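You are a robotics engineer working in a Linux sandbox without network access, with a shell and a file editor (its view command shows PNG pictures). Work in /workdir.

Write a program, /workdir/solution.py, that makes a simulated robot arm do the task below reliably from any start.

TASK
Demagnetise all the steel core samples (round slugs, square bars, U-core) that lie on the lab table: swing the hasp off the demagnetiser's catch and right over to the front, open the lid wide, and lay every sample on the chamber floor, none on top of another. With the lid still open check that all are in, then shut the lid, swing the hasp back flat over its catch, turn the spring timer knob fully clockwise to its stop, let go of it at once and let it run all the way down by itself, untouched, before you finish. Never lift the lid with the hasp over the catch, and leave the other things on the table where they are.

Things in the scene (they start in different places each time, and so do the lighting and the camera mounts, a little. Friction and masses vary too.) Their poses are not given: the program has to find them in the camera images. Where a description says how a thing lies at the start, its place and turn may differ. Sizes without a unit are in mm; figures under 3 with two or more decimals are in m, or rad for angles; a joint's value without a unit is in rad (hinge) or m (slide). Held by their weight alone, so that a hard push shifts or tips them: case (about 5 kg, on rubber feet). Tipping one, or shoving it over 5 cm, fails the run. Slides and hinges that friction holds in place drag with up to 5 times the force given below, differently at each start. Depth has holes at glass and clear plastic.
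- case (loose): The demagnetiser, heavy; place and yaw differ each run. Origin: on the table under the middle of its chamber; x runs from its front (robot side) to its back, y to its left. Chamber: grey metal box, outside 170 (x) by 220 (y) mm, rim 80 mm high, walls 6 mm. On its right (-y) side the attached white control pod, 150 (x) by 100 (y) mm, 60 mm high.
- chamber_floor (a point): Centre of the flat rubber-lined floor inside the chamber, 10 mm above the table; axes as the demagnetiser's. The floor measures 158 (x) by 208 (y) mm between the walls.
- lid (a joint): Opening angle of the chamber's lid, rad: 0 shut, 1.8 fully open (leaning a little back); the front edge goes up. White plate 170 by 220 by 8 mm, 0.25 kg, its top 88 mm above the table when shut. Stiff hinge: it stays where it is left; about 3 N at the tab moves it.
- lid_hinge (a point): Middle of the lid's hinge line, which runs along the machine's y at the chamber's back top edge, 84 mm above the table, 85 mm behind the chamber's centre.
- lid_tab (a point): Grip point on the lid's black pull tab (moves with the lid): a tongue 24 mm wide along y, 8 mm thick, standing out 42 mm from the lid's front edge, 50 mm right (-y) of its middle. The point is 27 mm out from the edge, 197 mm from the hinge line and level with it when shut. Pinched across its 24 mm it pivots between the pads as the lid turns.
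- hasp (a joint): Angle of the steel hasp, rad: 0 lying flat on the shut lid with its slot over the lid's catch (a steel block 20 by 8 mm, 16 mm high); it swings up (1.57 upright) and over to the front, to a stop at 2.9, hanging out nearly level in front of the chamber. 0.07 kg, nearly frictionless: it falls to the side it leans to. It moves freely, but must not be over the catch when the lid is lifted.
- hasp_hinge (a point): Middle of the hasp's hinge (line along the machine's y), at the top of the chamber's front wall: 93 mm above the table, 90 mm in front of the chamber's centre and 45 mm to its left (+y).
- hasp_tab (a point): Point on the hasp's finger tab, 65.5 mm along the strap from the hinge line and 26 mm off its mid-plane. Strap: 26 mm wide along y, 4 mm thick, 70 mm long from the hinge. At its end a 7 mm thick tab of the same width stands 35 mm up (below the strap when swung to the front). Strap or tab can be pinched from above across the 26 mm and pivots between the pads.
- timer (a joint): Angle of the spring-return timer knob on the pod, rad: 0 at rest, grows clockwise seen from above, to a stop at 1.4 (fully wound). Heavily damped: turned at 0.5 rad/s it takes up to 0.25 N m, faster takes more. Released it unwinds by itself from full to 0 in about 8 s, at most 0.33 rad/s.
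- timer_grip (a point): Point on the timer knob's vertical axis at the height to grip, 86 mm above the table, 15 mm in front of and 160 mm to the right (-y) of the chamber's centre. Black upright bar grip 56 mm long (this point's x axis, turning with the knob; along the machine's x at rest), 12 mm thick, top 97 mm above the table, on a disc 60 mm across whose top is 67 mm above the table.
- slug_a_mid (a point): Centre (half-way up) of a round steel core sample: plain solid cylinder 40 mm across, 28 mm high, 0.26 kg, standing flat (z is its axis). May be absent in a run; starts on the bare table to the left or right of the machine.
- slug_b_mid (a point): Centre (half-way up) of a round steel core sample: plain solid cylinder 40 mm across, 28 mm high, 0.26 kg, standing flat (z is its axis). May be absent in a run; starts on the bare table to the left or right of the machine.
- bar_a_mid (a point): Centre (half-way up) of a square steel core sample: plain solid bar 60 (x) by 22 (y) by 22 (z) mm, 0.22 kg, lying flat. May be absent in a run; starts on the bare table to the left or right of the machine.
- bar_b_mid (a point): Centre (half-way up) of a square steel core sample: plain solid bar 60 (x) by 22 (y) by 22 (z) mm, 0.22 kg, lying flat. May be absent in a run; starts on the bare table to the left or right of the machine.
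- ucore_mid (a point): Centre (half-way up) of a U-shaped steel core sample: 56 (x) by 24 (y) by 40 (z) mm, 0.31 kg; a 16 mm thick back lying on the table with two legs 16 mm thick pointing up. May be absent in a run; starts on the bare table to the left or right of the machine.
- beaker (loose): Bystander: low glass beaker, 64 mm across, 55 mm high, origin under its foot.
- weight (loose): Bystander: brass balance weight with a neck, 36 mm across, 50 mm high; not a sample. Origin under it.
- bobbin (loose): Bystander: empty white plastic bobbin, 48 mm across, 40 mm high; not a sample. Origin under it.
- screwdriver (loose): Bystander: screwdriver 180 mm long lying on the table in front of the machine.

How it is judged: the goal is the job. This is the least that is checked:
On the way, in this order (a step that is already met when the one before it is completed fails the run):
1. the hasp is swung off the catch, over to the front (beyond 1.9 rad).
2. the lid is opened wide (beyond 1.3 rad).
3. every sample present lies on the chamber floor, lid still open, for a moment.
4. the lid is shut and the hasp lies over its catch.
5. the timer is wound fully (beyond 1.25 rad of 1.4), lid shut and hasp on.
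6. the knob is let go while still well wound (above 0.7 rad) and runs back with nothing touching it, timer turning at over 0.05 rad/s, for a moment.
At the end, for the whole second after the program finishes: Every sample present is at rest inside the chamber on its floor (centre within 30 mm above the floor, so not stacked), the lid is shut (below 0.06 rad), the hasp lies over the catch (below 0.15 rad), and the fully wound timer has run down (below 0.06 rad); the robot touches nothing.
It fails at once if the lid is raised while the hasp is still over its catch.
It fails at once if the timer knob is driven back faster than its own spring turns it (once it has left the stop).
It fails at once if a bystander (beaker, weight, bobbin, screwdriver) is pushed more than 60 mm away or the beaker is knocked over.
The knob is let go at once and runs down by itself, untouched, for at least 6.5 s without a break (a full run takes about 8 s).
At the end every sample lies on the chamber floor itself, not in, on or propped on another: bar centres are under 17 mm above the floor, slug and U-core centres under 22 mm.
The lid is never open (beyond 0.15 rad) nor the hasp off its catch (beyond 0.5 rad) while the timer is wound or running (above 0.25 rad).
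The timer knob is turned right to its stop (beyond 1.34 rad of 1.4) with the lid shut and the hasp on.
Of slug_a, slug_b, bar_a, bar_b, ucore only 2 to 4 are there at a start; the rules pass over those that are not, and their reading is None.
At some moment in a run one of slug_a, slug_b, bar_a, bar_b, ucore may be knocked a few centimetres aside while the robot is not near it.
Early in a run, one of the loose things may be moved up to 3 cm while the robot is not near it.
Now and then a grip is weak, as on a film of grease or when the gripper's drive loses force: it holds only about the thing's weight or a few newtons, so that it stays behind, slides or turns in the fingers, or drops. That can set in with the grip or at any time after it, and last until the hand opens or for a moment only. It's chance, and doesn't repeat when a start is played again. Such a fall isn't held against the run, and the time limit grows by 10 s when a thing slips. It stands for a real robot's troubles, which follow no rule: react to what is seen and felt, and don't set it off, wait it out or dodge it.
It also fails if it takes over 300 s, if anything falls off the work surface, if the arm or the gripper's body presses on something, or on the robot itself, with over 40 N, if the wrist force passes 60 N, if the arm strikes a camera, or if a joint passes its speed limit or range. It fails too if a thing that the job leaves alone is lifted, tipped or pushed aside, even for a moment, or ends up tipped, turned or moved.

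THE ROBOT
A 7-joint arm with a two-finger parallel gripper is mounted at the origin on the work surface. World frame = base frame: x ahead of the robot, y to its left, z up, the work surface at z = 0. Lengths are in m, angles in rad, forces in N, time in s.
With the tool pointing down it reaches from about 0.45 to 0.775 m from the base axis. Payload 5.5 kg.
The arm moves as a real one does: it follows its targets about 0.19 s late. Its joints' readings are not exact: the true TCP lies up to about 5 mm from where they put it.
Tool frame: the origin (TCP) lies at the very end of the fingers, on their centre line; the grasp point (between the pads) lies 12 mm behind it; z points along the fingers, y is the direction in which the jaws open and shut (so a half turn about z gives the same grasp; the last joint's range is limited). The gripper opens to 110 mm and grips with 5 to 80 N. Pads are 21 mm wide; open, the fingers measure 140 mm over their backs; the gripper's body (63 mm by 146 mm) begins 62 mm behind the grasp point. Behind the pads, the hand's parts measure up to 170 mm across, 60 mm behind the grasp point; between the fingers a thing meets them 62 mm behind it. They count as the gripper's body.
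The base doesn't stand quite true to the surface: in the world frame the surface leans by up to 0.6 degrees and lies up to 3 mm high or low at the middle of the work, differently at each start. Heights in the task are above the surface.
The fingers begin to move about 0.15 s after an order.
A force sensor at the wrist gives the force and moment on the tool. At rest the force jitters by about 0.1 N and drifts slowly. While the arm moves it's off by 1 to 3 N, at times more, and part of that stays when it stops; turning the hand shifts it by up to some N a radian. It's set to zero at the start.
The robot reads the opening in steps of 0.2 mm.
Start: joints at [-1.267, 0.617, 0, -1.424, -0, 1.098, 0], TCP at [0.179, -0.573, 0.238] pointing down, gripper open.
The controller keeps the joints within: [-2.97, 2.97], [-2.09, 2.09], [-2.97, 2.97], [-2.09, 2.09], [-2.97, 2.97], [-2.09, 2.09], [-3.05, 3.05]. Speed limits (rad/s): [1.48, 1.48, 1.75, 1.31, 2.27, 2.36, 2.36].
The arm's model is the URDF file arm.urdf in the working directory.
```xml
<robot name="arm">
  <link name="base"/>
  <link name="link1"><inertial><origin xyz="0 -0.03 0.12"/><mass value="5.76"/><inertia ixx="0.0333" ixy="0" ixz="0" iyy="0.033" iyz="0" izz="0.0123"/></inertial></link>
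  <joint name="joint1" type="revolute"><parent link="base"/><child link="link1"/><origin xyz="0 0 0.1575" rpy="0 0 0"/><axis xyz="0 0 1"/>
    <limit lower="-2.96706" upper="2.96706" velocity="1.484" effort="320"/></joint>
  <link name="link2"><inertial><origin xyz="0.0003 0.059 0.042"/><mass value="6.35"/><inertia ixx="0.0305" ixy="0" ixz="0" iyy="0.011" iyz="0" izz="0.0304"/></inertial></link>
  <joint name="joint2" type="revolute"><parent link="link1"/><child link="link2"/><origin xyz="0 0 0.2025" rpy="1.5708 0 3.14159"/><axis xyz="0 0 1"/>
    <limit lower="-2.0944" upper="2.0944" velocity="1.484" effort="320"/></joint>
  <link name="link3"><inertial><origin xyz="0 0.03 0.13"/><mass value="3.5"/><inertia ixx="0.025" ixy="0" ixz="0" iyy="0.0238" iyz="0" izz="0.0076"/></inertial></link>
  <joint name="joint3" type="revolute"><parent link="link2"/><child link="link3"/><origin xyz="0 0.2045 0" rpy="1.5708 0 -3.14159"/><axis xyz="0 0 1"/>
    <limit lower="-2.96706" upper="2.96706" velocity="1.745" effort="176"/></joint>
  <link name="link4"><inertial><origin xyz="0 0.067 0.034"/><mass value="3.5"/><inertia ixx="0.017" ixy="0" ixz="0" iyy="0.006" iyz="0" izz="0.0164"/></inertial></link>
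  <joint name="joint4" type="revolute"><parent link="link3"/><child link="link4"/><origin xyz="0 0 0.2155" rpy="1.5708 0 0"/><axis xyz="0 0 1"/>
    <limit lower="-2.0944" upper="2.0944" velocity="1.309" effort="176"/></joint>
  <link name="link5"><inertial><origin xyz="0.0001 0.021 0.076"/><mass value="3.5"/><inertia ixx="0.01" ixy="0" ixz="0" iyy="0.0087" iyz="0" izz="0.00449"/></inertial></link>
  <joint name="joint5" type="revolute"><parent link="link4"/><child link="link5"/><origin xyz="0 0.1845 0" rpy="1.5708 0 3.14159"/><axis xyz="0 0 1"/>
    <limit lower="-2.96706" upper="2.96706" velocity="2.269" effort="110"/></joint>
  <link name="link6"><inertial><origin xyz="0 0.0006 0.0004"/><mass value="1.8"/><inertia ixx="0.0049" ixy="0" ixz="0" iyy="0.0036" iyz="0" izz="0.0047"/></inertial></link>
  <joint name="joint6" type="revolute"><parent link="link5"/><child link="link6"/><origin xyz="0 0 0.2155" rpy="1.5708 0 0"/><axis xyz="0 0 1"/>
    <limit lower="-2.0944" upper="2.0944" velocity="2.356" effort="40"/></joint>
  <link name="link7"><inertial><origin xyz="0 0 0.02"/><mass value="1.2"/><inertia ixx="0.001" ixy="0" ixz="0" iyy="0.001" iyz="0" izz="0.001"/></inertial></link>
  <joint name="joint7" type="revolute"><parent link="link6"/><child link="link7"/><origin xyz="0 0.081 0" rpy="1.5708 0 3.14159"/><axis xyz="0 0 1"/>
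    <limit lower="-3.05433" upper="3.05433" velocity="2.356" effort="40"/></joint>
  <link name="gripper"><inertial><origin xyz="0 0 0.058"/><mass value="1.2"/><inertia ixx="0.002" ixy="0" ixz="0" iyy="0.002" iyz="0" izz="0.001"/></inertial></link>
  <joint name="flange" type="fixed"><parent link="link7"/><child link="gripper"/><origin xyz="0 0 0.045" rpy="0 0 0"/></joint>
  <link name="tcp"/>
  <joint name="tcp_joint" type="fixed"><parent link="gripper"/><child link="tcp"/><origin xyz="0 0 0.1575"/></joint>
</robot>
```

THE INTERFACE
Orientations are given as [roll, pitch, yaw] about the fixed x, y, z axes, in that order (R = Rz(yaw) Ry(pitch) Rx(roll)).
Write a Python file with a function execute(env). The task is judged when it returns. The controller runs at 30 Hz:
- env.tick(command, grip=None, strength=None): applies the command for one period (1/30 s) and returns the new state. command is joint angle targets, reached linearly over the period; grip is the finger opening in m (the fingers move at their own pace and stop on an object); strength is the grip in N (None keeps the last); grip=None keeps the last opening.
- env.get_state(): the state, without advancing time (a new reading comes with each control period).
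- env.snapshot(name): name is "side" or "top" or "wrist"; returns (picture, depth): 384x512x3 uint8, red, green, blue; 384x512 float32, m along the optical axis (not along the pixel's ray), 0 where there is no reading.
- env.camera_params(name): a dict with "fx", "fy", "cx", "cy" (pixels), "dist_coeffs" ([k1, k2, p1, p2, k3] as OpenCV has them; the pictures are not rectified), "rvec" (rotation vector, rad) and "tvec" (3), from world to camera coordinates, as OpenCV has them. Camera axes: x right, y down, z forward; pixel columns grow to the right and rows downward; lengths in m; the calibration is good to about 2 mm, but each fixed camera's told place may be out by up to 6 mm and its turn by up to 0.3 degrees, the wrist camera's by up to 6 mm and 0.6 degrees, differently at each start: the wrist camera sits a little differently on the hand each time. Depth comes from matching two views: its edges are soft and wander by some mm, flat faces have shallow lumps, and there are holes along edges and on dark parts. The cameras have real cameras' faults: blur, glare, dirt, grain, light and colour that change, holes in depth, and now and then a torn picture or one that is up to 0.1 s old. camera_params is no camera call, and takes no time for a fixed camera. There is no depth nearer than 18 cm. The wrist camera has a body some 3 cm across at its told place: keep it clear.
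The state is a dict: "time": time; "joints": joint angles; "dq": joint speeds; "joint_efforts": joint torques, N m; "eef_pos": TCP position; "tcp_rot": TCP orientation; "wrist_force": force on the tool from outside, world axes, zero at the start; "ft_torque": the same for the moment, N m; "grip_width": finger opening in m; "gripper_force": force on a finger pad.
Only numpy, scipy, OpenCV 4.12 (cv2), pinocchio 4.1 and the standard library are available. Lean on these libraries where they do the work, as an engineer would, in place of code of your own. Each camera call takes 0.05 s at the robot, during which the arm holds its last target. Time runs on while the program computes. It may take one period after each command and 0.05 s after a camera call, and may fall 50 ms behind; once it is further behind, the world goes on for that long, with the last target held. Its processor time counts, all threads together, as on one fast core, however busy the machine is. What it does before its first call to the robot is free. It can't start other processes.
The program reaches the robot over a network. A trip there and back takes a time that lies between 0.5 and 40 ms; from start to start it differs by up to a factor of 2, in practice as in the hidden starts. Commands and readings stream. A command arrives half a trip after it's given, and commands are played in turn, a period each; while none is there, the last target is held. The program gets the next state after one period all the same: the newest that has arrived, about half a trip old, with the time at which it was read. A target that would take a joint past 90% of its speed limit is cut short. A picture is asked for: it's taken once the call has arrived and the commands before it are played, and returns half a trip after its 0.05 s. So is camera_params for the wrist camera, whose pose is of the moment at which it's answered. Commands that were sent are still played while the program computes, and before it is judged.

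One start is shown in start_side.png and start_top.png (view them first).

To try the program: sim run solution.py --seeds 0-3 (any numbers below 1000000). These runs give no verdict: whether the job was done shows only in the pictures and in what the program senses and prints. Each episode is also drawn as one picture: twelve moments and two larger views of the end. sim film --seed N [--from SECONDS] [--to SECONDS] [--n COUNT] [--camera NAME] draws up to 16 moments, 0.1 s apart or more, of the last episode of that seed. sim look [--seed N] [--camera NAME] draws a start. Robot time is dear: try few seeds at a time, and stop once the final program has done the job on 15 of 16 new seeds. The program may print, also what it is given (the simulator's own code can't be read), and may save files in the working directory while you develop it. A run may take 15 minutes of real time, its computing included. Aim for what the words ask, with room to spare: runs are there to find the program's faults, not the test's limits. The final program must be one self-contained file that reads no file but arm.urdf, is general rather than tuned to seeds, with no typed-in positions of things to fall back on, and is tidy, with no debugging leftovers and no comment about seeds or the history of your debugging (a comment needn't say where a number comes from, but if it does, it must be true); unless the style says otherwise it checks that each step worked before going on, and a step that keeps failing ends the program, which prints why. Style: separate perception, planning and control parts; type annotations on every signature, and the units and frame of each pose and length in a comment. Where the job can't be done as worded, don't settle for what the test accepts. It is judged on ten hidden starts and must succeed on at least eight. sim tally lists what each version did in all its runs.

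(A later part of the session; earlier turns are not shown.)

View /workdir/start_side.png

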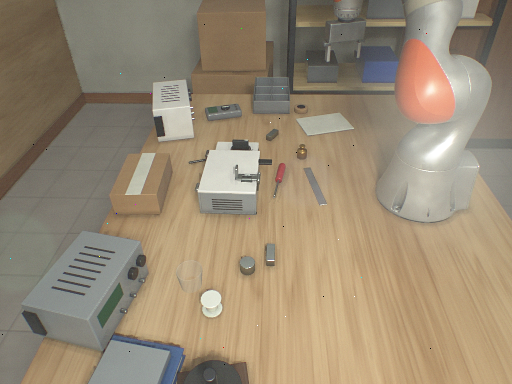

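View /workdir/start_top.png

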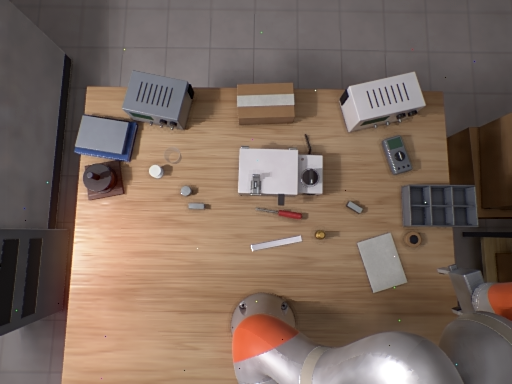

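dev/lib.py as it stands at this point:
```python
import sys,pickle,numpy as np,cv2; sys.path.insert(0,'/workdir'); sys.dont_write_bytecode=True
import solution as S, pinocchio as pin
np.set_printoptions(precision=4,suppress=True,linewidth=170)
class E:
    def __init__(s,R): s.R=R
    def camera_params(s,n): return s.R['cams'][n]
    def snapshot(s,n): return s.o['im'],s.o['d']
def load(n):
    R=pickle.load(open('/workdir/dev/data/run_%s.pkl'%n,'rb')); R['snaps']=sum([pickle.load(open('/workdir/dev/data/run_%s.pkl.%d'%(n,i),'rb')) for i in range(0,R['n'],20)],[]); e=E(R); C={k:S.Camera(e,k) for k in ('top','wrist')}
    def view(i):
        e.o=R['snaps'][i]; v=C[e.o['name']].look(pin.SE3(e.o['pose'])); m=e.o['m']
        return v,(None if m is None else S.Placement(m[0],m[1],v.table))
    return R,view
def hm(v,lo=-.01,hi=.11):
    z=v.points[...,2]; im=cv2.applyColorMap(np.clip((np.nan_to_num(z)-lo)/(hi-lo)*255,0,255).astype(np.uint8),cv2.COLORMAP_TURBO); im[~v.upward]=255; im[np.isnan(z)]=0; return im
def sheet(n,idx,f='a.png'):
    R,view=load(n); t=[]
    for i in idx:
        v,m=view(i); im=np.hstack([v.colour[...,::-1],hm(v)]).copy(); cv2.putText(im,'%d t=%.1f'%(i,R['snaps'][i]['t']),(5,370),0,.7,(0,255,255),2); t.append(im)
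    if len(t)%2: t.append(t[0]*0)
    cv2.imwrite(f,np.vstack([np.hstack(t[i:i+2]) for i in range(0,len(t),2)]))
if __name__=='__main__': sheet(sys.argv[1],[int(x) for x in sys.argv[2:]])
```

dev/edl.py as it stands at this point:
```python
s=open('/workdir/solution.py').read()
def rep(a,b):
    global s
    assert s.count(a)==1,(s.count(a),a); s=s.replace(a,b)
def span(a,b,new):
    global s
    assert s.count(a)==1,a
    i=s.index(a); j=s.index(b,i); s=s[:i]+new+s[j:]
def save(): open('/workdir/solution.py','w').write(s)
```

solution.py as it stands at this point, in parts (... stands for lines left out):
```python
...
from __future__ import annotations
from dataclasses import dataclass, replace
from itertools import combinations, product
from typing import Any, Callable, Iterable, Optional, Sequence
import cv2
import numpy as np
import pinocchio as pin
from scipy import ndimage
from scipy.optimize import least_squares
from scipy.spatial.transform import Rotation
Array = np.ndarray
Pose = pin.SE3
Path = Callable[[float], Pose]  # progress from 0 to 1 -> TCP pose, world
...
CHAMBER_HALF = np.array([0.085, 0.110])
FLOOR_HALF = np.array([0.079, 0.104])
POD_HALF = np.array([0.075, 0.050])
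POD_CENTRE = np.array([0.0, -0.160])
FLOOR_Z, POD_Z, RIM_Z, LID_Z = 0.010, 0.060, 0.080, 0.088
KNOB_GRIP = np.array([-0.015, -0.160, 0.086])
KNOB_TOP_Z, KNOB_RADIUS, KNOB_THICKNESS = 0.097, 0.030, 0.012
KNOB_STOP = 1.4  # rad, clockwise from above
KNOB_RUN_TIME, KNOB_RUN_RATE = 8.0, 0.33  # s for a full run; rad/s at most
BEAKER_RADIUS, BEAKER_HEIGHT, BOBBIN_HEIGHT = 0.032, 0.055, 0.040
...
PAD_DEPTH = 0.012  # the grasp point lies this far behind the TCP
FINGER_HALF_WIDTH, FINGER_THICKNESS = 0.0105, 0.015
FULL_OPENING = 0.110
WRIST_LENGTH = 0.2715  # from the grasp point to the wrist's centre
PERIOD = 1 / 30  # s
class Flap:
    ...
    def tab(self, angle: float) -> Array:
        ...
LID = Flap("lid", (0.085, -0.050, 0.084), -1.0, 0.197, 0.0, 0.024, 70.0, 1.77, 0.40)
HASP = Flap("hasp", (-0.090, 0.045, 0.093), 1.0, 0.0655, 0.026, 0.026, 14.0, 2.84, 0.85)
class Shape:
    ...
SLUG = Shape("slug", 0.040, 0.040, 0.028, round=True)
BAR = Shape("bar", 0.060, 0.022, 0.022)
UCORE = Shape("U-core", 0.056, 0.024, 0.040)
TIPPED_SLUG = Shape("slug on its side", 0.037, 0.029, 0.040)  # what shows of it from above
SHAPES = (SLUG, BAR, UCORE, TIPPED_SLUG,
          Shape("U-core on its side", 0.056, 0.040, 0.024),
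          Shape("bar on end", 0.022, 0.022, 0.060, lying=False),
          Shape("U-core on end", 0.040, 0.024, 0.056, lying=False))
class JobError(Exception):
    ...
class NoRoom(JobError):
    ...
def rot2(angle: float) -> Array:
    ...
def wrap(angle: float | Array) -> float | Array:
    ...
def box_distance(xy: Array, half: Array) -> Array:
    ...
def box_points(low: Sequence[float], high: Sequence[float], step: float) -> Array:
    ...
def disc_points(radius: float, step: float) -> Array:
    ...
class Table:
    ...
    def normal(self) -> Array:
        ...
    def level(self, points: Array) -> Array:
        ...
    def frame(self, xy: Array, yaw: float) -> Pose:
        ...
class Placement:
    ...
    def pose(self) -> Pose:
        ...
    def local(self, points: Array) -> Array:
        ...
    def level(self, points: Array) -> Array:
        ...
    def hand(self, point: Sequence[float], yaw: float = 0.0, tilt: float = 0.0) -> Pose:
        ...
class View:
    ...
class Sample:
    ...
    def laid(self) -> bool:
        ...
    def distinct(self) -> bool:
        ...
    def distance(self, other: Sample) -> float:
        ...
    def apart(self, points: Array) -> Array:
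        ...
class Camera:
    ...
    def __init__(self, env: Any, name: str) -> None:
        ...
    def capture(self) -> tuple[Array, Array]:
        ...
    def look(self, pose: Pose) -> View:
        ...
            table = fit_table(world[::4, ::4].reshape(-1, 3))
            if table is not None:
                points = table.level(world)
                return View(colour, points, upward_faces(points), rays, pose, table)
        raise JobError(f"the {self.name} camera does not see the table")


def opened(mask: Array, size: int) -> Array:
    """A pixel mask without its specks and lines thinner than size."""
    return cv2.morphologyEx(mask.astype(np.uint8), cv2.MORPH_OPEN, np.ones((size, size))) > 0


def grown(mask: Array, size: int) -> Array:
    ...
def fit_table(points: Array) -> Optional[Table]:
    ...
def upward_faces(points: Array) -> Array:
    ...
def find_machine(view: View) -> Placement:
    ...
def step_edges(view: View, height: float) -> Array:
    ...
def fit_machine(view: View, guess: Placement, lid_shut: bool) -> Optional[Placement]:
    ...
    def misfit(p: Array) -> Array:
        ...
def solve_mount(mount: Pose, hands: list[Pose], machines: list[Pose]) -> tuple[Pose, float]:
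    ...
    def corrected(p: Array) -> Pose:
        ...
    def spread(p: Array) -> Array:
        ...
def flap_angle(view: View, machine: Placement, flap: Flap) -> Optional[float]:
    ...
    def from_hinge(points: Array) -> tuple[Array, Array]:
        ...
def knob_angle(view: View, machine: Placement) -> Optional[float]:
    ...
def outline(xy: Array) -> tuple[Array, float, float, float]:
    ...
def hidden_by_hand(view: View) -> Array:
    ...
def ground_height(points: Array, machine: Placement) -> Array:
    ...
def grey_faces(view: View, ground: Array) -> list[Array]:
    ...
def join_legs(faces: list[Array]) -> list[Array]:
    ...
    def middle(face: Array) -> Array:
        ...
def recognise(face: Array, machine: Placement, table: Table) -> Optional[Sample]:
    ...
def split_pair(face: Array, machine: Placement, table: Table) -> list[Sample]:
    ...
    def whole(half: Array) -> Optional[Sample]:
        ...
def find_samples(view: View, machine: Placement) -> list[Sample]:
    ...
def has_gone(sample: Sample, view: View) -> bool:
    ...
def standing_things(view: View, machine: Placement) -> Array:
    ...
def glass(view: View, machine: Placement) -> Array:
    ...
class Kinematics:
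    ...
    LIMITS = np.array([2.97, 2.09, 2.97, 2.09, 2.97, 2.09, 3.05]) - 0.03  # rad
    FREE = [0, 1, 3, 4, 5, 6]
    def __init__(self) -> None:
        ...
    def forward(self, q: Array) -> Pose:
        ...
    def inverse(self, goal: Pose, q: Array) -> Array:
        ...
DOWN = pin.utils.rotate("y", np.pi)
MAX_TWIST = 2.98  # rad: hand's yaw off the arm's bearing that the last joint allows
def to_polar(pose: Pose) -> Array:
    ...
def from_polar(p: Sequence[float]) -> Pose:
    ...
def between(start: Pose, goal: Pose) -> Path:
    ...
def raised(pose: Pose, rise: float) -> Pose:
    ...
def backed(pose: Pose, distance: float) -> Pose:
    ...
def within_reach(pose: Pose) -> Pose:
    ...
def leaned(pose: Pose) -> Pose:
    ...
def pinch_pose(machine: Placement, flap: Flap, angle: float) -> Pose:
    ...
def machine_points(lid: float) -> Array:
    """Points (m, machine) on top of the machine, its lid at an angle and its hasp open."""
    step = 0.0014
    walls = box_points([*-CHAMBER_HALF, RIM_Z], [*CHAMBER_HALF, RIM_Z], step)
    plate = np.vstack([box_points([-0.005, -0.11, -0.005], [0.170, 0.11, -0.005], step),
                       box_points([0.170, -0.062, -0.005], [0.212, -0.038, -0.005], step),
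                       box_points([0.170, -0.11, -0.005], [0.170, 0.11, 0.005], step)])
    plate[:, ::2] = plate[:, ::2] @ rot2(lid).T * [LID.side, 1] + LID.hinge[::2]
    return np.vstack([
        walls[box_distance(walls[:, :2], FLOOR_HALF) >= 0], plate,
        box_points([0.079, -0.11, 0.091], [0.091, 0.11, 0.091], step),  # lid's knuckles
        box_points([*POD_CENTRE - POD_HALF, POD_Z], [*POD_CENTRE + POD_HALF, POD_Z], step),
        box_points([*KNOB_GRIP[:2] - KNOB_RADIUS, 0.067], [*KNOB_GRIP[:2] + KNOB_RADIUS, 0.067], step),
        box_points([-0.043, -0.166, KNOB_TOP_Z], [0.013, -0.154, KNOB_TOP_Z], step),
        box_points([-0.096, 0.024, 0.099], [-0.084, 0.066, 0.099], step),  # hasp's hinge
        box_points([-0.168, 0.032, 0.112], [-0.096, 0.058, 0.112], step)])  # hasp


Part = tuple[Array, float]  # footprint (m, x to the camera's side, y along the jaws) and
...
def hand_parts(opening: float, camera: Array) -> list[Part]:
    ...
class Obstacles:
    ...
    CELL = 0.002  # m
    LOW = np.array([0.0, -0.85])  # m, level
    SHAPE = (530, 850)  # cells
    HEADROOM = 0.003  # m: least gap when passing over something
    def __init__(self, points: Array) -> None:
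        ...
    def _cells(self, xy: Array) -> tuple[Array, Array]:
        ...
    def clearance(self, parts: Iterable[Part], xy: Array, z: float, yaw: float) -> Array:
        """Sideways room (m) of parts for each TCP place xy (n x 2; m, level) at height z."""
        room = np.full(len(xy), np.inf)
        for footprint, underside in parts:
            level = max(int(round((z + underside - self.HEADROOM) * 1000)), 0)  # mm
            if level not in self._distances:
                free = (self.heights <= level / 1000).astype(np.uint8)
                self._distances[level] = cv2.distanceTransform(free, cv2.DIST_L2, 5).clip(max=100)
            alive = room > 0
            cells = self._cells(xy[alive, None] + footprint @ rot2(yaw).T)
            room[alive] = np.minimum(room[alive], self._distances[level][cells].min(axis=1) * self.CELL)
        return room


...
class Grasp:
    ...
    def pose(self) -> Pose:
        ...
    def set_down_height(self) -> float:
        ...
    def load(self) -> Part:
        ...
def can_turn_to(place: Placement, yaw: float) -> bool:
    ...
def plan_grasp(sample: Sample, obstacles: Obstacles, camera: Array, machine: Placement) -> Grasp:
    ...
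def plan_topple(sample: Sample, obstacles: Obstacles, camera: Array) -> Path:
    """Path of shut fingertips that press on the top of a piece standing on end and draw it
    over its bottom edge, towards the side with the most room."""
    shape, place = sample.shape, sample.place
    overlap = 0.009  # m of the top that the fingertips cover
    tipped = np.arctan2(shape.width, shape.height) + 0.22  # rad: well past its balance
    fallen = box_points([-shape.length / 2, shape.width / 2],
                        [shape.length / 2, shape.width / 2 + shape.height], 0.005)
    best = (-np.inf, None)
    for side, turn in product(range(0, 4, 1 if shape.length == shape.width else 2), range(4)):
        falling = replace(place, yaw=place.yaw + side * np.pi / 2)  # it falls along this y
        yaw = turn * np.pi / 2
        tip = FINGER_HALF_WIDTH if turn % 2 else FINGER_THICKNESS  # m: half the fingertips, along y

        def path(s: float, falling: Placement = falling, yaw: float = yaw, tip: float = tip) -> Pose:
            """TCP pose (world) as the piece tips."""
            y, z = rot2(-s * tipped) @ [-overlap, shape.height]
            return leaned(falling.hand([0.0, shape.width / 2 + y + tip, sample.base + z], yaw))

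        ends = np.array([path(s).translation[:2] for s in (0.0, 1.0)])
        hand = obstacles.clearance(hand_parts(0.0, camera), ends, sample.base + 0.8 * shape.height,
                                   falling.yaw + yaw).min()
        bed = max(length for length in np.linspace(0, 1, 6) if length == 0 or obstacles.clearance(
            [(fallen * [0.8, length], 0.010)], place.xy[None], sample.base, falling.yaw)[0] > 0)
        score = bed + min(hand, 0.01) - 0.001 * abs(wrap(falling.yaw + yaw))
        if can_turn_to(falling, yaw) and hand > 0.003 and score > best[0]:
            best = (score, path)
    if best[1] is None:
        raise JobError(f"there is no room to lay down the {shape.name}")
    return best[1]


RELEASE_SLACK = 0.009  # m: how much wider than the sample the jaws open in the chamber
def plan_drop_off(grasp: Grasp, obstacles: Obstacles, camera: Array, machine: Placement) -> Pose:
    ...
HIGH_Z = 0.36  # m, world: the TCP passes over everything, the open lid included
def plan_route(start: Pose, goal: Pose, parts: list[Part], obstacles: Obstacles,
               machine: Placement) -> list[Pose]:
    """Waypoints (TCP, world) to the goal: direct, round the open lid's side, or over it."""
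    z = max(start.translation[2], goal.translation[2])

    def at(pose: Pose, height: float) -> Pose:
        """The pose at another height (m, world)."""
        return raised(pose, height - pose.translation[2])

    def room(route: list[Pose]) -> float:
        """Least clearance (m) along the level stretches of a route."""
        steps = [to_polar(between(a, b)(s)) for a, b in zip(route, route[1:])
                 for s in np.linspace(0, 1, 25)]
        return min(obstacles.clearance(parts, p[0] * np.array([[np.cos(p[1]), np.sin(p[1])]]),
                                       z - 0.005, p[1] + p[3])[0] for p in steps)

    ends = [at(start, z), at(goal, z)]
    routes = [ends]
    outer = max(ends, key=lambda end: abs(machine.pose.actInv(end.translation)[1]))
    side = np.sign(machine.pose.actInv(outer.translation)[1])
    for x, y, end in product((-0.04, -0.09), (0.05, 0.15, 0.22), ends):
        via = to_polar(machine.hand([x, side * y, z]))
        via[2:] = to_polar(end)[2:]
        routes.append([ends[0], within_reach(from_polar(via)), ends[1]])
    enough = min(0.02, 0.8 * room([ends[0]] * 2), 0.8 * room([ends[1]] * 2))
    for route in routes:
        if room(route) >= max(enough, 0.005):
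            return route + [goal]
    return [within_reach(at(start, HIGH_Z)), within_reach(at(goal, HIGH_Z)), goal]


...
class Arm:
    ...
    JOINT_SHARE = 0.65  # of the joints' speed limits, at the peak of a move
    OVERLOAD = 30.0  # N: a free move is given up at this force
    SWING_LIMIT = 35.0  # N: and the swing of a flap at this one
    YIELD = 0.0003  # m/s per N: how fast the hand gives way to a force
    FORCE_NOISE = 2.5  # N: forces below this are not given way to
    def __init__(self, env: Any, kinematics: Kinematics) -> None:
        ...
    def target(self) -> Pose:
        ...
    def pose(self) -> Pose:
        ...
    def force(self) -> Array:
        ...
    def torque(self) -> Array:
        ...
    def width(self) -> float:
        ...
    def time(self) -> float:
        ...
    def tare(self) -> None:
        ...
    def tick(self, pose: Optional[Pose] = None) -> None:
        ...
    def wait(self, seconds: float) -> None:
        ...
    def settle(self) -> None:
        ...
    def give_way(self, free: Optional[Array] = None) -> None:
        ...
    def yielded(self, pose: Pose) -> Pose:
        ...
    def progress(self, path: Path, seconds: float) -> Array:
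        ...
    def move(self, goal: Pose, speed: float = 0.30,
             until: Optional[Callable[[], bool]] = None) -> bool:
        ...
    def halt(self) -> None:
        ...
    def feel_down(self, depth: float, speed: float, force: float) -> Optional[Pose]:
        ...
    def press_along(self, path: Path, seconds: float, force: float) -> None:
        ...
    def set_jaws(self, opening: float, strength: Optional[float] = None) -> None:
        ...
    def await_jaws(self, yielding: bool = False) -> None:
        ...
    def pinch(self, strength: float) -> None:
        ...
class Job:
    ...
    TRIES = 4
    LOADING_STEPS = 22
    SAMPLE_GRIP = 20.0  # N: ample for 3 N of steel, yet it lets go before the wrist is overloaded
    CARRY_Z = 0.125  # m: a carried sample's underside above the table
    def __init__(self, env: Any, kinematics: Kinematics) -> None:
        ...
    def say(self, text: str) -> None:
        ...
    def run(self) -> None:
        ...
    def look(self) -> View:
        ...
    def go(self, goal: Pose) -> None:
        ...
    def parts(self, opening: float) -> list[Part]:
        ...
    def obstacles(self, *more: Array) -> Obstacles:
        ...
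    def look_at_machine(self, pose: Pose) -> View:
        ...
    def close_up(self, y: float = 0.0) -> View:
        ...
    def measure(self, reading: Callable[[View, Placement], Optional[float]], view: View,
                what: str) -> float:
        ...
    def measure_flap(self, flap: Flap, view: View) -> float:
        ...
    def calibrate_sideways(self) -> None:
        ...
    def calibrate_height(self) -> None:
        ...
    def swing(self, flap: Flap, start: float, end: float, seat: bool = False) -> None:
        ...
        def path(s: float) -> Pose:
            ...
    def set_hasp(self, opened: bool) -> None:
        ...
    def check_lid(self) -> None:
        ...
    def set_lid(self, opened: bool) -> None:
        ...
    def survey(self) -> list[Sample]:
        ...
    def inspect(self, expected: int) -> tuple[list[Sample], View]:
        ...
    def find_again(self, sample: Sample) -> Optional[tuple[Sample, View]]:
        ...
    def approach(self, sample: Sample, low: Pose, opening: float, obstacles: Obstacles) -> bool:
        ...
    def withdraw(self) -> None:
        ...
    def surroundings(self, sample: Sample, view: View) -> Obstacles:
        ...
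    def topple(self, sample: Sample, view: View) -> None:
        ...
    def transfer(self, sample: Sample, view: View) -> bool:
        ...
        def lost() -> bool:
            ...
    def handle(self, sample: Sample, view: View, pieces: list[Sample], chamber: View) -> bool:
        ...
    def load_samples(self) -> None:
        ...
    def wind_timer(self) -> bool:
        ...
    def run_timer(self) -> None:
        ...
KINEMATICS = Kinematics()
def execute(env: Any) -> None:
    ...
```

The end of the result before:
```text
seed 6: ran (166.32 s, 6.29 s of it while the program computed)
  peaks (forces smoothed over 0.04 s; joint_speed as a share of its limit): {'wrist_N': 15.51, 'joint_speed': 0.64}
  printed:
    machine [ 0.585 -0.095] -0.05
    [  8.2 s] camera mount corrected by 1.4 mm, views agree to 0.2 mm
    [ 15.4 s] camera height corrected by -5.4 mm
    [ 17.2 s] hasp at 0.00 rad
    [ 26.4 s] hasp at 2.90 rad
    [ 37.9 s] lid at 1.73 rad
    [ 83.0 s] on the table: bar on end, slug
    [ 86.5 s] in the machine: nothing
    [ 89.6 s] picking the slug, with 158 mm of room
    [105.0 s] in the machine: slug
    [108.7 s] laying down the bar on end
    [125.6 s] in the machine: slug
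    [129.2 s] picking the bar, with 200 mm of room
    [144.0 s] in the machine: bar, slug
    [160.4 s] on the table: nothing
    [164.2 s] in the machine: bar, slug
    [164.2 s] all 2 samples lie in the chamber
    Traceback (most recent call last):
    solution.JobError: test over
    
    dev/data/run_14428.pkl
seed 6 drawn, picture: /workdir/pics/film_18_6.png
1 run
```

```bash
cd /workdir; cat > dev/a9.py <<'EOF'
from lib import *
rng=np.random.default_rng(0)
for n in (54775,24593,37558,52026):
  R,view=load(n)
  idx=[1,2,3,4,5,6]+[i for i,o in enumerate(R['snaps']) if o['lid']>1.6 and abs(o['pose'][2,3]-.395)<.012][:2]
  for i in idx:
    v,m=view(i); shut=i<=6; ref=S.fit_machine(v,m,shut); out=[]
    for k in range(10):
        a=rng.uniform(0,6.28); g=S.Placement(ref.xy+.035*S.rot2(a)[:,0],ref.yaw+rng.uniform(-.12,.12),v.table); f=S.fit_machine(v,g,shut)
        out.append('-' if f is None else '%.0f'%(1e3*np.linalg.norm(f.xy-ref.xy)))
    c=S.find_machine(v) if shut else ref
    print(n,i,shut,*out,'| coarse %.0f'%(1e3*np.linalg.norm(c.xy-ref.xy)),'vs held %.1f %.3f'%(1e3*np.linalg.norm(m.xy-ref.xy),m.yaw-ref.yaw))
EOF
python3 dev/a9.py; awk 'length>100{print FILENAME":"FNR": "length}' solution.py; wc -l solution.py
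```

```bash
cd /workdir; sed -n '/^class Job:/,$p' solution.py
```

```text
54775 1 True 0 0 0 0 0 0 0 0 0 0 | coarse 3 vs held 3.0 0.024
54775 2 True 0 0 0 0 0 0 0 0 0 0 | coarse 4 vs held 4.2 -0.001
54775 3 True 0 0 0 0 0 0 0 0 0 0 | coarse 3 vs held 3.7 0.001
54775 4 True 0 0 0 0 0 0 0 0 0 0 | coarse 3 vs held 3.3 -0.001
54775 5 True 0 0 0 0 0 0 0 0 0 0 | coarse 9 vs held 0.6 -0.003
54775 6 True 0 0 0 0 0 0 0 0 0 0 | coarse 9 vs held 0.1 -0.001
54775 17 False 0 2 0 2 2 0 2 0 2 2 | coarse 0 vs held 1.8 0.006
54775 20 False 0 2 0 2 0 2 2 0 2 2 | coarse 0 vs held 1.9 0.006
24593 1 True 0 0 0 0 0 0 0 0 0 0 | coarse 5 vs held 2.9 -0.007
24593 2 True 0 0 0 0 0 0 0 0 0 0 | coarse 4 vs held 6.0 0.004
24593 3 True 0 0 0 0 0 0 0 0 0 0 | coarse 2 vs held 6.0 -0.003
24593 4 True 0 0 0 0 0 0 0 0 0 0 | coarse 3 vs held 4.5 -0.002
24593 5 True 0 0 0 0 0 0 0 0 0 0 | coarse 11 vs held 0.1 -0.002
24593 6 True 0 0 0 0 0 0 0 0 0 0 | coarse 11 vs held 0.1 -0.000
24593 17 False 0 2 2 0 0 0 0 0 2 0 | coarse 0 vs held 0.8 0.004
24593 20 False 2 2 0 0 2 1 0 0 0 1 | coarse 0 vs held 0.8 0.004
37558 1 True 0 0 0 0 0 0 0 0 0 0 | coarse 4 vs held 1.5 0.011
37558 2 True 0 0 0 0 0 0 0 0 0 0 | coarse 1 vs held 5.5 0.003
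37558 3 True 0 0 0 0 0 0 0 0 0 0 | coarse 1 vs held 6.0 0.005
37558 4 True 0 0 0 0 0 0 0 0 0 0 | coarse 3 vs held 3.9 -0.004
37558 5 True 0 0 0 0 0 0 0 0 0 0 | coarse 12 vs held 1.0 -0.003
37558 6 True 0 0 0 0 0 0 0 0 0 0 | coarse 12 vs held 0.3 0.002
37558 16 False 0 2 0 0 0 0 0 0 2 2 | coarse 0 vs held 2.2 0.005
37558 20 False 2 0 2 0 0 0 0 2 2 0 | coarse 0 vs held 2.0 0.003
52026 1 True 0 0 0 0 0 0 0 0 0 0 | coarse 3 vs held 12.8 -0.009
52026 2 True 0 0 0 0 0 0 0 0 0 0 | coarse 2 vs held 8.9 0.004
52026 3 True 0 0 0 0 0 0 0 0 0 0 | coarse 3 vs held 9.1 -0.001
52026 4 True 0 0 0 0 0 0 0 0 0 0 | coarse 3 vs held 6.8 -0.001
52026 5 True 0 0 0 0 0 0 0 0 0 0 | coarse 13 vs held 0.7 -0.004
52026 6 True 0 0 0 0 0 0 0 0 0 0 | coarse 13 vs held 0.0 -0.000
52026 16 False 2 0 0 2 2 0 2 0 0 2 | coarse 0 vs held 1.4 0.006
52026 18 False 0 2 0 0 2 0 2 1 0 2 | coarse 0 vs held 1.6 0.008
solution.py:698: 103
solution.py:748: 104
solution.py:832: 101
solution.py:1158: 102
solution.py:1488: 107
1581 solution.py
```

```text
class Job:
    """The steps in their order, each checked and tried again if it did not work."""

    TRIES = 4
    LOADING_STEPS = 22
    SAMPLE_GRIP = 20.0  # N: ample for 3 N of steel, yet it lets go before the wrist is overloaded
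    CARRY_Z = 0.125  # m: a carried sample's underside above the table

    def __init__(self, env: Any, kinematics: Kinematics) -> None:
        self.arm = Arm(env, kinematics)
        self.top, self.wrist = Camera(env, "top"), Camera(env, "wrist")
        self.mount = self.arm.pose.inverse() * self.wrist.told_pose  # camera, tool frame
        self.machine = find_machine(self.top.look(self.top.told_pose))
        self.lid = 0.0  # rad, as last seen
        self.clutter = np.zeros((0, 3))  # m, level: tops of the tall things and the beaker
        self.contents = np.zeros((0, 3))  # m, level: tops of what lies in the chamber
        self.surveys = 0  # how many sweeps over the table have been made
        self.dropped = False  # whether a sample has slipped, and so may lie anyhow
        self.strangers: list[Sample] = []  # grey things that lay about before any was touched

    def say(self, text: str) -> None:
        """Report progress."""
        print(f"[{self.arm.time:5.1f} s] {text}")

    def run(self) -> None:
        """Do the whole job."""
        self.calibrate_sideways()
        self.calibrate_height()
        self.set_hasp(opened=True)
        self.set_lid(opened=True)
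        self.load_samples()
        self.set_lid(opened=False)
        self.set_hasp(opened=False)
        self.run_timer()

    # ---- looking ----------------------------------------------------------------------
    def look(self) -> View:
        """A wrist view from where the hand is, once it is still and open."""
        self.arm.set_jaws(FULL_OPENING)
        self.arm.settle()
        self.arm.await_jaws()
        return self.wrist.look(self.arm.pose * self.mount)

    def go(self, goal: Pose) -> None:
        """Take the empty hand from a free place to another (TCP pose, world)."""
        route = [goal]
        if self.lid > 0.2:
            route = plan_route(self.arm.target, goal, self.parts(self.arm.opening),
                               self.obstacles(), self.machine)
        for pose in route:
            self.arm.move(pose)

    def parts(self, opening: float) -> list[Part]:
        """The hand's parts at a jaw opening (m)."""
        return hand_parts(opening, self.mount.translation)

    def obstacles(self, *more: Array) -> Obstacles:
        """The map of the machine, the clutter and more points (m, level)."""
        return Obstacles(np.vstack([self.machine.level(machine_points(self.lid)),
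                                    self.clutter, *more]))

    def look_at_machine(self, pose: Pose) -> View:
        """Look from a TCP pose (world) and bring the machine's place up to date."""
        self.go(within_reach(pose))
        for attempt in range(self.TRIES):
            view = self.look()
            shut = self.lid < 0.05
            guess = find_machine(view) if shut and attempt else self.machine
            machine = fit_machine(view, guess, shut)
            if machine is not None:
                # The thin rim places it less well than the lid did: heed only a real shift.
                shifted = np.linalg.norm(machine.xy - self.machine.xy) > 0.005
                self.machine = machine if shut or shifted else replace(self.machine, table=view.table)
                return view
        raise JobError("the demagnetiser's outline cannot be made out")

    def close_up(self, y: float = 0.0) -> View:
        """Look at the machine from low above the line y (m, machine)."""
        return self.look_at_machine(self.machine.hand([-0.05, y, 0.26]))

    def measure(self, reading: Callable[[View, Placement], Optional[float]], view: View,
                what: str) -> float:
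        """An angle (rad) read from a view, or from further ones taken a little aside."""
        for attempt in range(self.TRIES):
            angle = reading(view, self.machine)
            if angle is not None:
                return angle
            aside = np.array([0.02, 0.02, 0.0]) * (-1, 2, -2, 1)[attempt]  # m, tool
            self.arm.move(within_reach(self.arm.target * Pose(np.eye(3), aside)))
            view = self.look()
        raise JobError(f"the {what} cannot be made out")

    def measure_flap(self, flap: Flap, view: View) -> float:
        """A flap's opening angle (rad), starting with a view."""
        return self.measure(lambda v, machine: flap_angle(v, machine, flap), view, flap.name)

    # ---- calibration ------------------------------------------------------------------
    def calibrate_sideways(self) -> None:
        """Find the wrist camera's true mount by viewing the machine at three hand yaws.

        The views disagree if the machine is moved meanwhile; they are then taken again.
        """
        yaws = [np.pi / 2, 0.0, -np.pi / 2]
        for _ in range(self.TRIES):
            above, hands, machines = self.machine, [], []
            for yaw in yaws:
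                self.look_at_machine(above.hand([0.0, -0.01, 0.37], yaw))
                hands.append(self.arm.pose)
                machines.append(self.machine.pose)
            mount, disagreement = solve_mount(self.mount, hands, machines)
            shift = np.linalg.norm(mount.translation - self.mount.translation)
            if disagreement < 0.0015 and shift < 0.012:
                self.mount = mount
                self.say(f"camera mount corrected by {shift * 1000:.1f} mm, "
                         f"views agree to {disagreement * 1000:.1f} mm")
                return
            yaws.reverse()
        raise JobError("the wrist camera's views keep disagreeing")

    def calibrate_height(self) -> None:
        """Correct the camera's place along the fingers by touching the shut lid."""
        self.close_up()
        spot = self.machine.hand([0.0, -0.03, LID_Z])
        self.arm.set_jaws(0.04)
        self.arm.move(raised(spot, 0.012))
        self.arm.settle()
        self.arm.tare()
        touched = self.arm.feel_down(0.024, 0.006, 3.0)
        if touched is None:
            raise JobError("the lid is not where it was seen")
        error = touched.translation[2] - spot.translation[2]  # m
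        self.mount = Pose(self.mount.rotation, self.mount.translation - [0.0, 0.0, error])
        self.say(f"camera height corrected by {error * 1000:.1f} mm")
        self.arm.move(raised(spot, 0.07))

    # ---- hasp and lid -----------------------------------------------------------------
    def swing(self, flap: Flap, start: float, end: float, seat: bool = False) -> None:
        """Pinch a flap's tab at one angle, lead it to another (rad), press it down onto its
        seat if asked to, and let go."""
        arm, machine = self.arm, self.machine
        grip = pinch_pose(machine, flap, start)
        arm.set_jaws(flap.width + 0.026)
        arm.move(backed(grip, 0.06))
        arm.move(grip, 0.10)
        arm.settle()
        arm.pinch(flap.strength)

        def path(s: float) -> Pose:
            """TCP pose (world) along the swing."""
            return pinch_pose(machine, flap, start + s * (end - start))

        drags = []  # N: force against the motion
        for s in arm.progress(path, 0.5 + abs(end - start) / flap.rate):
            if abs(arm.width - flap.width) > 0.005:
                self.say(f"the {flap.name} slipped from the fingers")
                break
            if np.linalg.norm(arm.force) > arm.SWING_LIMIT:
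                self.say(f"the {flap.name} does not go further")
                arm.halt()
                break
            angle = start + s * (end - start)
            ahead = machine.pose.rotation @ (flap.tab(angle + 0.01) - flap.tab(angle - 0.01))
            ahead *= np.sign(end - start) / np.linalg.norm(ahead)
            drags.append(-arm.force @ ahead)
            arm.give_way(free=ahead)
            arm.tick(arm.yielded(path(s)))
        else:
            if seat:  # the tab creeps in the pads, so the last bit is done by feel
                arm.settle()
                arm.feel_down(0.026, 0.006, np.median(drags[len(drags) // 2:]) + 8.0)
        arm.settle()
        arm.set_jaws(flap.width + 0.026)
        arm.await_jaws()
        arm.move(backed(arm.target, 0.07))

    def set_hasp(self, opened: bool) -> None:
        """Swing the hasp over to the front, or back onto its catch."""
        for attempt in range(self.TRIES + 1):
            view = self.look_at_machine(self.machine.hand([-0.08, 0.02, 0.26]))
            angle = self.measure_flap(HASP, view)
            self.say(f"hasp at {angle:.2f} rad")
            if (angle > 2.6) if opened else (angle < 0.08):
                return
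            if attempt < self.TRIES:
                self.swing(HASP, angle, HASP.wide if opened else 0.04)
        raise JobError("the hasp will not " + ("open" if opened else "lie on its catch"))

    def check_lid(self) -> None:
        """Measure the lid's angle from high above."""
        overview = within_reach(self.machine.hand([-0.01, -0.04, 0.37], np.pi / 2))
        here = self.arm.target
        if here.translation[2] < HIGH_Z - 0.05:
            self.arm.move(within_reach(raised(here, HIGH_Z - 0.03 - here.translation[2])))
        self.arm.set_jaws(FULL_OPENING)
        self.arm.move(overview)
        self.lid = self.measure_flap(LID, self.look())
        self.say(f"lid at {self.lid:.2f} rad")

    def set_lid(self, opened: bool) -> None:
        """Open the lid wide, or shut it."""
        if not opened:
            self.check_lid()
        for _ in range(self.TRIES):
            self.swing(LID, self.lid, LID.wide if opened else 0.01, seat=not opened)
            self.check_lid()
            if (self.lid > 1.64) if opened else (self.lid < 0.02):
                return
        raise JobError("the lid will not " + ("open wide" if opened else "shut"))

    # ---- samples ----------------------------------------------------------------------
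    def survey(self) -> list[Sample]:
        """Sweep the camera over the table within reach; the steel pieces seen on it."""
        # Every other sweep is shifted by half a step, so that they share no blind spot.
        bearings = np.radians(np.arange(-64, 54, 14) + 7 * (self.surveys % 2))
        self.surveys += 1
        if to_polar(self.arm.target)[1] > 0:
            bearings = bearings[::-1]
        found, clutter = [], []
        for bearing in bearings:
            self.go(from_polar([0.60, bearing, HIGH_Z, np.pi / 2, 0.0, 0.0]))
            view = self.look()
            things = standing_things(view, self.machine)
            tall = (things[:, 2] > 0.065) & (ground_height(things, self.machine) == 0)
            clutter += [things[tall], glass(view, self.machine)]
            found += [s for s in find_samples(view, self.machine) if s.base == 0]
        self.clutter = np.vstack(clutter)
        samples: list[Sample] = []
        for sample in sorted(found, key=lambda s: (not s.distinct, not s.known)):
            reachable = 0.40 < np.linalg.norm(sample.place.xy) < (0.81 if sample.known else 0.77)
            if reachable and all(sample.distance(s) > (0.020 if sample.distinct else 0.035)
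                                 for s in samples):
                samples.append(sample)
        self.say("on the table: " + (", ".join(s.shape.name for s in samples) or "nothing"))
        return samples

    def inspect(self, expected: int) -> tuple[list[Sample], View]:
        """The pieces in the open chamber and on the pod, and the view that shows them.

        If they are not the expected number, all laid down, it looks from other places too,
        since glare may spoil one view.
        """
        looks = []
        for y in (0.0, -0.05, 0.03):  # m, machine
            view = self.close_up(y)
            pieces = [s for s in find_samples(view, self.machine) if s.base > 0]
            looks.append((pieces, view))
            if len(pieces) >= expected and all(s.known for s in pieces):
                break
        pieces, view = max(looks, key=lambda look: (sum(s.known for s in look[0]), -len(look[0])))
        things = np.vstack([standing_things(v, self.machine) for _, v in looks])
        self.contents = things[ground_height(things, self.machine) > 0]
        self.say("in the machine: " + (", ".join(s.shape.name for s in pieces) or "nothing"))
        return pieces, view

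    def find_again(self, sample: Sample) -> Optional[tuple[Sample, View]]:
        """Look closely where a piece was seen; it may have been knocked aside since.

        One in no resting pose counts only after a slip, and not where it already lay before.
        """
        obstacles, askew = self.obstacles(), None
        for aside in (0.0, 0.06, -0.06):  # rad round the base, to get out of glare
            (x, y), near = sample.place.xy, sample
            radius, bearing = np.hypot(x, y) - 0.03, np.arctan2(y, x) + aside
            xy = radius * rot2(bearing)[:, :1].T
            z = next((z for z in (0.19, 0.23, 0.27) if obstacles.clearance(
                self.parts(FULL_OPENING), xy, z - 0.01, bearing)[0] > 0.02), 0.32)
            self.go(within_reach(from_polar([radius, bearing, z, 0.0, 0.0, 0.0])))
            view = self.look()
            seen = sorted((s for s in find_samples(view, self.machine)
                           if s.base == 0 and s.distance(near) < 0.12), key=near.distance)
            known = [s for s in seen if s.known]
            if known and known[0].distance(near) < 0.03:
                return known[0], view
            if seen and not seen[0].known and seen[0].distance(near) < 0.03:
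                askew = askew or (seen[0], view)
            elif known:
                sample = known[0]
        if askew and self.dropped and all(askew[0].distance(s) > 0.035 for s in self.strangers):
            return askew
        return None

    def approach(self, sample: Sample, low: Pose, opening: float, obstacles: Obstacles) -> bool:
        """Bring the jaws, at an opening (m), down to a TCP pose (world) at a sample.
        False if it is no longer there, or they met something."""
        arm = self.arm
        arm.set_jaws(opening)
        top = sample.place.hand([0.0, 0.0, sample.base + sample.shape.height]).translation[2]  # m
        above = raised(low, max(top + 0.006 - low.translation[2], 0.0))
        hover = raised(low, max(self.CARRY_Z, top + 0.03) - low.translation[2])
        for pose in plan_route(arm.target, hover, self.parts(opening), obstacles, self.machine):
            arm.move(pose)
        arm.settle()
        arm.await_jaws()
        if sample.base == 0 and has_gone(sample, self.wrist.look(arm.pose * self.mount)):
            self.say(f"the {sample.shape.name} has moved")
            return False
        arm.move(above, 0.20)
        arm.tare()
        if not arm.move(low, 0.025, until=lambda: arm.force[2] > 7):
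            arm.halt()
            self.say("the fingers met something on the way down")
            return False
        arm.settle()
        return True

    def withdraw(self) -> None:
        """Lift the hand straight up, clear of the machine."""
        here = self.arm.target
        self.arm.move(raised(here, max(self.CARRY_Z + 0.01 - here.translation[2], 0.0)), 0.20)

    def surroundings(self, sample: Sample, view: View) -> Obstacles:
        """The map of all but the sample itself, brought up to date with a view."""
        return self.obstacles(sample.apart(standing_things(view, self.machine)),
                              glass(view, self.machine))

    def topple(self, sample: Sample, view: View) -> None:
        """Tip over a piece that stands on end."""
        arm, around = self.arm, self.surroundings(sample, view)
        path = plan_topple(sample, around, self.mount.translation)
        self.say(f"laying down the {sample.shape.name}")
        if self.approach(sample, raised(path(0.0), 0.005), 0.0, around):
            arm.tare()
            if arm.feel_down(0.010, 0.004, 3.0) is not None:
                arm.press_along(path, 6.0, 8.0)
        self.withdraw()

    def transfer(self, sample: Sample, view: View) -> bool:
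        """Pick up a sample shown in a view and lay it in the chamber.  False if that failed."""
        arm, name, camera = self.arm, sample.shape.name, self.mount.translation
        around = self.surroundings(sample, view)
        grasp = plan_grasp(sample, around, camera, self.machine)
        if grasp.room < 0.003:
            self.say(f"no room to grasp the {name}")
            return False
        drop_off = plan_drop_off(grasp, self.obstacles(sample.apart(self.contents)), camera,
                                 self.machine)
        self.say(f"picking the {name}, with {grasp.room * 1000:.0f} mm of room")
        if not self.approach(sample, grasp.pose, grasp.opening, around):
            self.withdraw()
            return False
        arm.set_jaws(0.0, self.SAMPLE_GRIP)
        arm.await_jaws()
        held = arm.width  # m
        if sample.known and abs(held - grasp.span) > 0.007:
            self.say(f"the jaws hold {held * 1000:.0f} mm, which is not the {name}")
            arm.set_jaws(grasp.opening)
            arm.await_jaws()
            self.withdraw()
            return False

        def lost() -> bool:
            """Whether the jaws have closed on nothing."""
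            return arm.width < 0.012

        route = plan_route(raised(grasp.pose, self.CARRY_Z - sample.base),
                           raised(drop_off, self.CARRY_Z - FLOOR_Z),
                           self.parts(held) + [grasp.load], around, self.machine)
        carried = not lost() and all(arm.move(pose, 0.22, until=lost) for pose in route)
        if carried:
            arm.tare()
            # A sample that has slid in the fingers meets the floor early.
            if arm.move(raised(drop_off, 0.005), 0.10 if sample.known else 0.03,
                        until=lambda: lost() or arm.force[2] > 7):
                arm.settle()
                arm.tare()
                arm.feel_down(0.010, 0.005, 3.0)
            else:
                arm.halt()
            carried = not lost()
        if carried:
            arm.set_jaws(min(arm.width, grasp.span) + RELEASE_SLACK)
            arm.await_jaws()
        else:
            self.say(f"the {name} slipped from the fingers")
            self.dropped = True
            arm.set_jaws(held + RELEASE_SLACK)
            arm.settle()
        self.withdraw()
        return carried

    def handle(self, sample: Sample, view: View, pieces: list[Sample], chamber: View) -> bool:
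        """Take a sample shown in a view one step nearer to lying in the chamber, which holds
        the pieces shown in the chamber view.  True if it was laid there."""
        if not sample.shape.lying:
            self.topple(sample, view)
            return False
        try:
            return self.transfer(sample, view)
        except NoRoom:  # one has fallen into the middle: move that into a corner first
            others = [s for s in pieces if s is not sample and s.base == FLOOR_Z]
            if not others:
                raise
            self.transfer(min(others, key=lambda s: np.linalg.norm(s.place.xy - self.machine.xy)),
                          chamber)
            return False

    def load_samples(self) -> None:
        """Bring all samples into the chamber.  Ends only when a last survey finds none left
        on the table, and every one that was counted there lies flat on the chamber's floor."""
        first, surveyed, total = self.survey(), True, 0
        self.strangers = [s for s in first if not s.known]
        # A stranger of a sample's height may be a sample that was badly seen.
        waiting = [s for s in first if any(abs(s.shape.height - shape.height) < 0.003 for shape in SHAPES)]
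        pieces, view = self.inspect(0)
        for _ in range(self.LOADING_STEPS):
            astray = [s for s in pieces if not (s.laid and s.base == FLOOR_Z)]
            laid = len(pieces) - len(astray)
            if astray:
                seen = max(astray, key=lambda s: s.base + s.shape.height), view
            elif waiting:
                waiting.sort(key=lambda s: (s.distinct, np.linalg.norm(s.place.xy)))
                sample = waiting.pop()
                seen = self.find_again(sample)
                if seen is None:
                    continue
                waiting = [s for s in waiting if s.distance(seen[0]) > 0.02]
                total = max(total + any(sample is s for s in first), laid + 1)
            elif not surveyed:
                waiting = [s for s in self.survey()
                           if s.known or all(s.distance(other) > 0.035 for other in self.strangers)]
                surveyed = True
                pieces, view = self.inspect(laid)
                continue
            elif laid >= max(total, 1):
                self.say(f"all {laid} samples lie in the chamber")
                return
            else:
                raise JobError(f"only {laid} of {total} samples are in, and no other is to be seen")
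            arrived = self.handle(*seen, pieces, view)
            pieces, view = self.inspect(laid + arrived)
            surveyed = False
            if seen[0].base == 0 and len(pieces) <= laid and not arrived:
                waiting.append(seen[0])  # it may well still lie there
        raise JobError("the samples cannot all be laid on the chamber's floor")

    # ---- timer ------------------------------------------------------------------------
    def wind_timer(self) -> bool:
        """Turn the knob clockwise and let go at once.  True if its stop was felt."""
        arm, machine = self.arm, self.machine
        point = KNOB_GRIP - [0.0, 0.0, PAD_DEPTH - 0.002]  # m, machine
        grip = machine.hand(point)
        arm.set_jaws(KNOB_THICKNESS + 0.024)
        arm.move(backed(grip, 0.05))
        arm.move(grip, 0.10)
        arm.settle()
        arm.pinch(60.0)
        angle, at_stop = 0.0, False
        while angle < KNOB_STOP + 0.2 and not at_stop:
            prised = arm.width - KNOB_THICKNESS  # m: grows as the knob lags behind the hand
            if prised > 0.008:
                self.say("the timer knob slipped in the fingers")
                break
            rate = np.interp(angle, [0.0, 0.05, 1.25, 1.40], [0.15, 0.5, 0.5, 0.2])  # rad/s
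            angle += rate * PERIOD
            arm.give_way()
            arm.tick(arm.yielded(machine.hand(point, -angle)))
            at_stop = angle > KNOB_STOP and prised < 0.001 and arm.torque[2] > 0.55
        arm.set_jaws(KNOB_THICKNESS + 0.040)
        arm.wait(0.25)
        arm.move(raised(arm.target, 0.05))
        return at_stop

    def run_timer(self) -> None:
        """Wind the timer to its stop and watch it run down."""
        for _ in range(self.TRIES):
            self.close_up(y=-0.10)
            at_stop = self.wind_timer()
            released = self.arm.time - 0.7  # s: when the jaws opened
            self.go(self.machine.hand([-0.04, -0.14, 0.20], -0.7))
            angle = self.measure(knob_angle, self.look(), "timer knob")
            running = self.arm.time - released
            wound = at_stop and angle > KNOB_STOP - KNOB_RUN_RATE * running - 0.05
            self.say(f"timer at {angle:.2f} rad after {running:.1f} s; "
                     f"its stop was {'felt' if at_stop else 'not felt'}")
            while angle > 0.04 or (wound and self.arm.time - released < KNOB_RUN_TIME + 1.0):
                if self.arm.time - released > 3 * KNOB_RUN_TIME:
                    raise JobError("the timer does not run down")
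                self.arm.wait(0.5)
                angle = self.measure(knob_angle, self.look(), "timer knob")
            if wound:
                self.say(f"timer has run down to {angle:.2f} rad")
                self.arm.wait(1.0)
                return
        raise JobError("the timer cannot be wound to its stop")


KINEMATICS = Kinematics()


def execute(env: Any) -> None:
    """Do the job; if a step keeps failing, say why and stop."""
    try:
        Job(env, KINEMATICS).run()
        print("Done: the samples are demagnetised.")
    except JobError as error:
        print(f"Stopped: {error}.")
```

```bash
cd /workdir; cat > dev/ed10.py <<'EOF'
from edl import *
import edl,re
rep("def opened(mask","def despeckled(mask")
edl.s=re.sub(r'= opened\(','= despeckled(',edl.s)
rep('''                shifted = np.linalg.norm(machine.xy - self.machine.xy) > 0.005
                self.machine = machine if shut or shifted else replace(self.machine, table=view.table)
''','''                shifted = (np.linalg.norm(machine.xy - self.machine.xy) > 0.005  # m
                           or abs(machine.yaw - self.machine.yaw) > 0.03)  # rad
                kept = replace(self.machine, table=view.table)
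                self.machine = machine if shut or shifted else kept
''')
rep("(self.lid < 0.02)","(self.lid < 0.025)")
rep('''        """Sweep the camera over the table within reach; the steel pieces seen on it."""''','''        """Sweep the camera over the table within reach; the steel pieces seen on it, the
        clearest first."""''')
rep('''sorted(found, key=lambda s: (not s.distinct, not s.known)):''','''sorted(found, key=lambda s: (not s.distinct, not s.known)):''')
rep('''        first, surveyed, total = self.survey(), True, 0
        self.strangers = [s for s in first if not s.known]
        # A stranger of a sample's height may be a sample that was badly seen.
        waiting = [s for s in first if any(abs(s.shape.height - shape.height) < 0.003 for shape in SHAPES)]
''','''        first, surveyed, total = self.survey(), False, 0
        self.strangers = [s for s in first if not s.known]
        # A stranger of a sample's height may be a sample that was badly seen.
        waiting = [s for s in first
                   if any(abs(s.shape.height - shape.height) < 0.003 for shape in SHAPES)]
''')
rep('''                waiting.sort(key=lambda s: (s.distinct, np.linalg.norm(s.place.xy)))
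                sample = waiting.pop()
''','''                sample = waiting.pop(0)
''')
rep("any(sample is s for s in first)","any(sample is s for s in first if s.distinct)")
rep("# it may well still lie there","# it may still lie there: try it after the others")
rep('''    def approach(self, sample: Sample, low: Pose, opening: float, obstacles: Obstacles) -> bool:
        """Bring the jaws, at an opening (m), down to a TCP pose (world) at a sample.
        False if it is no longer there, or they met something."""''','''    def approach(self, sample: Sample, low: Pose, opening: float, obstacles: Obstacles,
                 speed: float) -> bool:
        """Bring the jaws, at an opening (m), down to a TCP pose (world) at a sample, the last
        bit at a speed (m/s).  False if it is no longer there, or they met something."""''')
rep("arm.move(low, 0.025, until","arm.move(low, speed, until")
rep("0.005), 0.0, around):","0.005), 0.0, around, 0.01):")
rep('''        if not self.approach(sample, grasp.pose, grasp.opening, around):
''','''        speed = 0.025 if grasp.room > 0.007 and sample.known else 0.006  # m/s: the arm is stiff
        if not self.approach(sample, grasp.pose, grasp.opening, around, speed):
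''')
rep('''        """The pose at another height (m, world)."""
        return raised(pose, height - pose.translation[2])
''','''        """The pose at another height (m, world); the arm's reach shrinks high up."""
        pose = raised(pose, height - pose.translation[2])
        return within_reach(pose) if height > 0.2 else pose
''')
rep("[within_reach(at(start, HIGH_Z)), within_reach(at(goal, HIGH_Z)), goal]","[at(start, HIGH_Z), at(goal, HIGH_Z), goal]")
rep('''        box_points([*KNOB_GRIP[:2] - KNOB_RADIUS, 0.067], [*KNOB_GRIP[:2] + KNOB_RADIUS, 0.067], step),
        box_points([-0.043, -0.166, KNOB_TOP_Z], [0.013, -0.154, KNOB_TOP_Z], step),
''','''        box_points([-0.045, -0.190, 0.067], [0.015, -0.130, 0.067], step),  # knob's disc
        box_points([-0.043, -0.166, KNOB_TOP_Z], [0.013, -0.154, KNOB_TOP_Z], step),  # and bar
''')
rep('''            room[alive] = np.minimum(room[alive], self._distances[level][cells].min(axis=1) * self.CELL)
''','''            gaps = self._distances[level][cells].min(axis=1) * self.CELL
            room[alive] = np.minimum(room[alive], gaps)
''')
rep("  # m: half the fingertips, along y","  # m: half the tips, along y")
save()
EOF
python3 dev/ed10.py; awk 'length>100{print FNR": "length}' solution.py; grep -n "opened(" solution.py; sed -n '1,/^class Job:/p' solution.py | head -c 29000
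```

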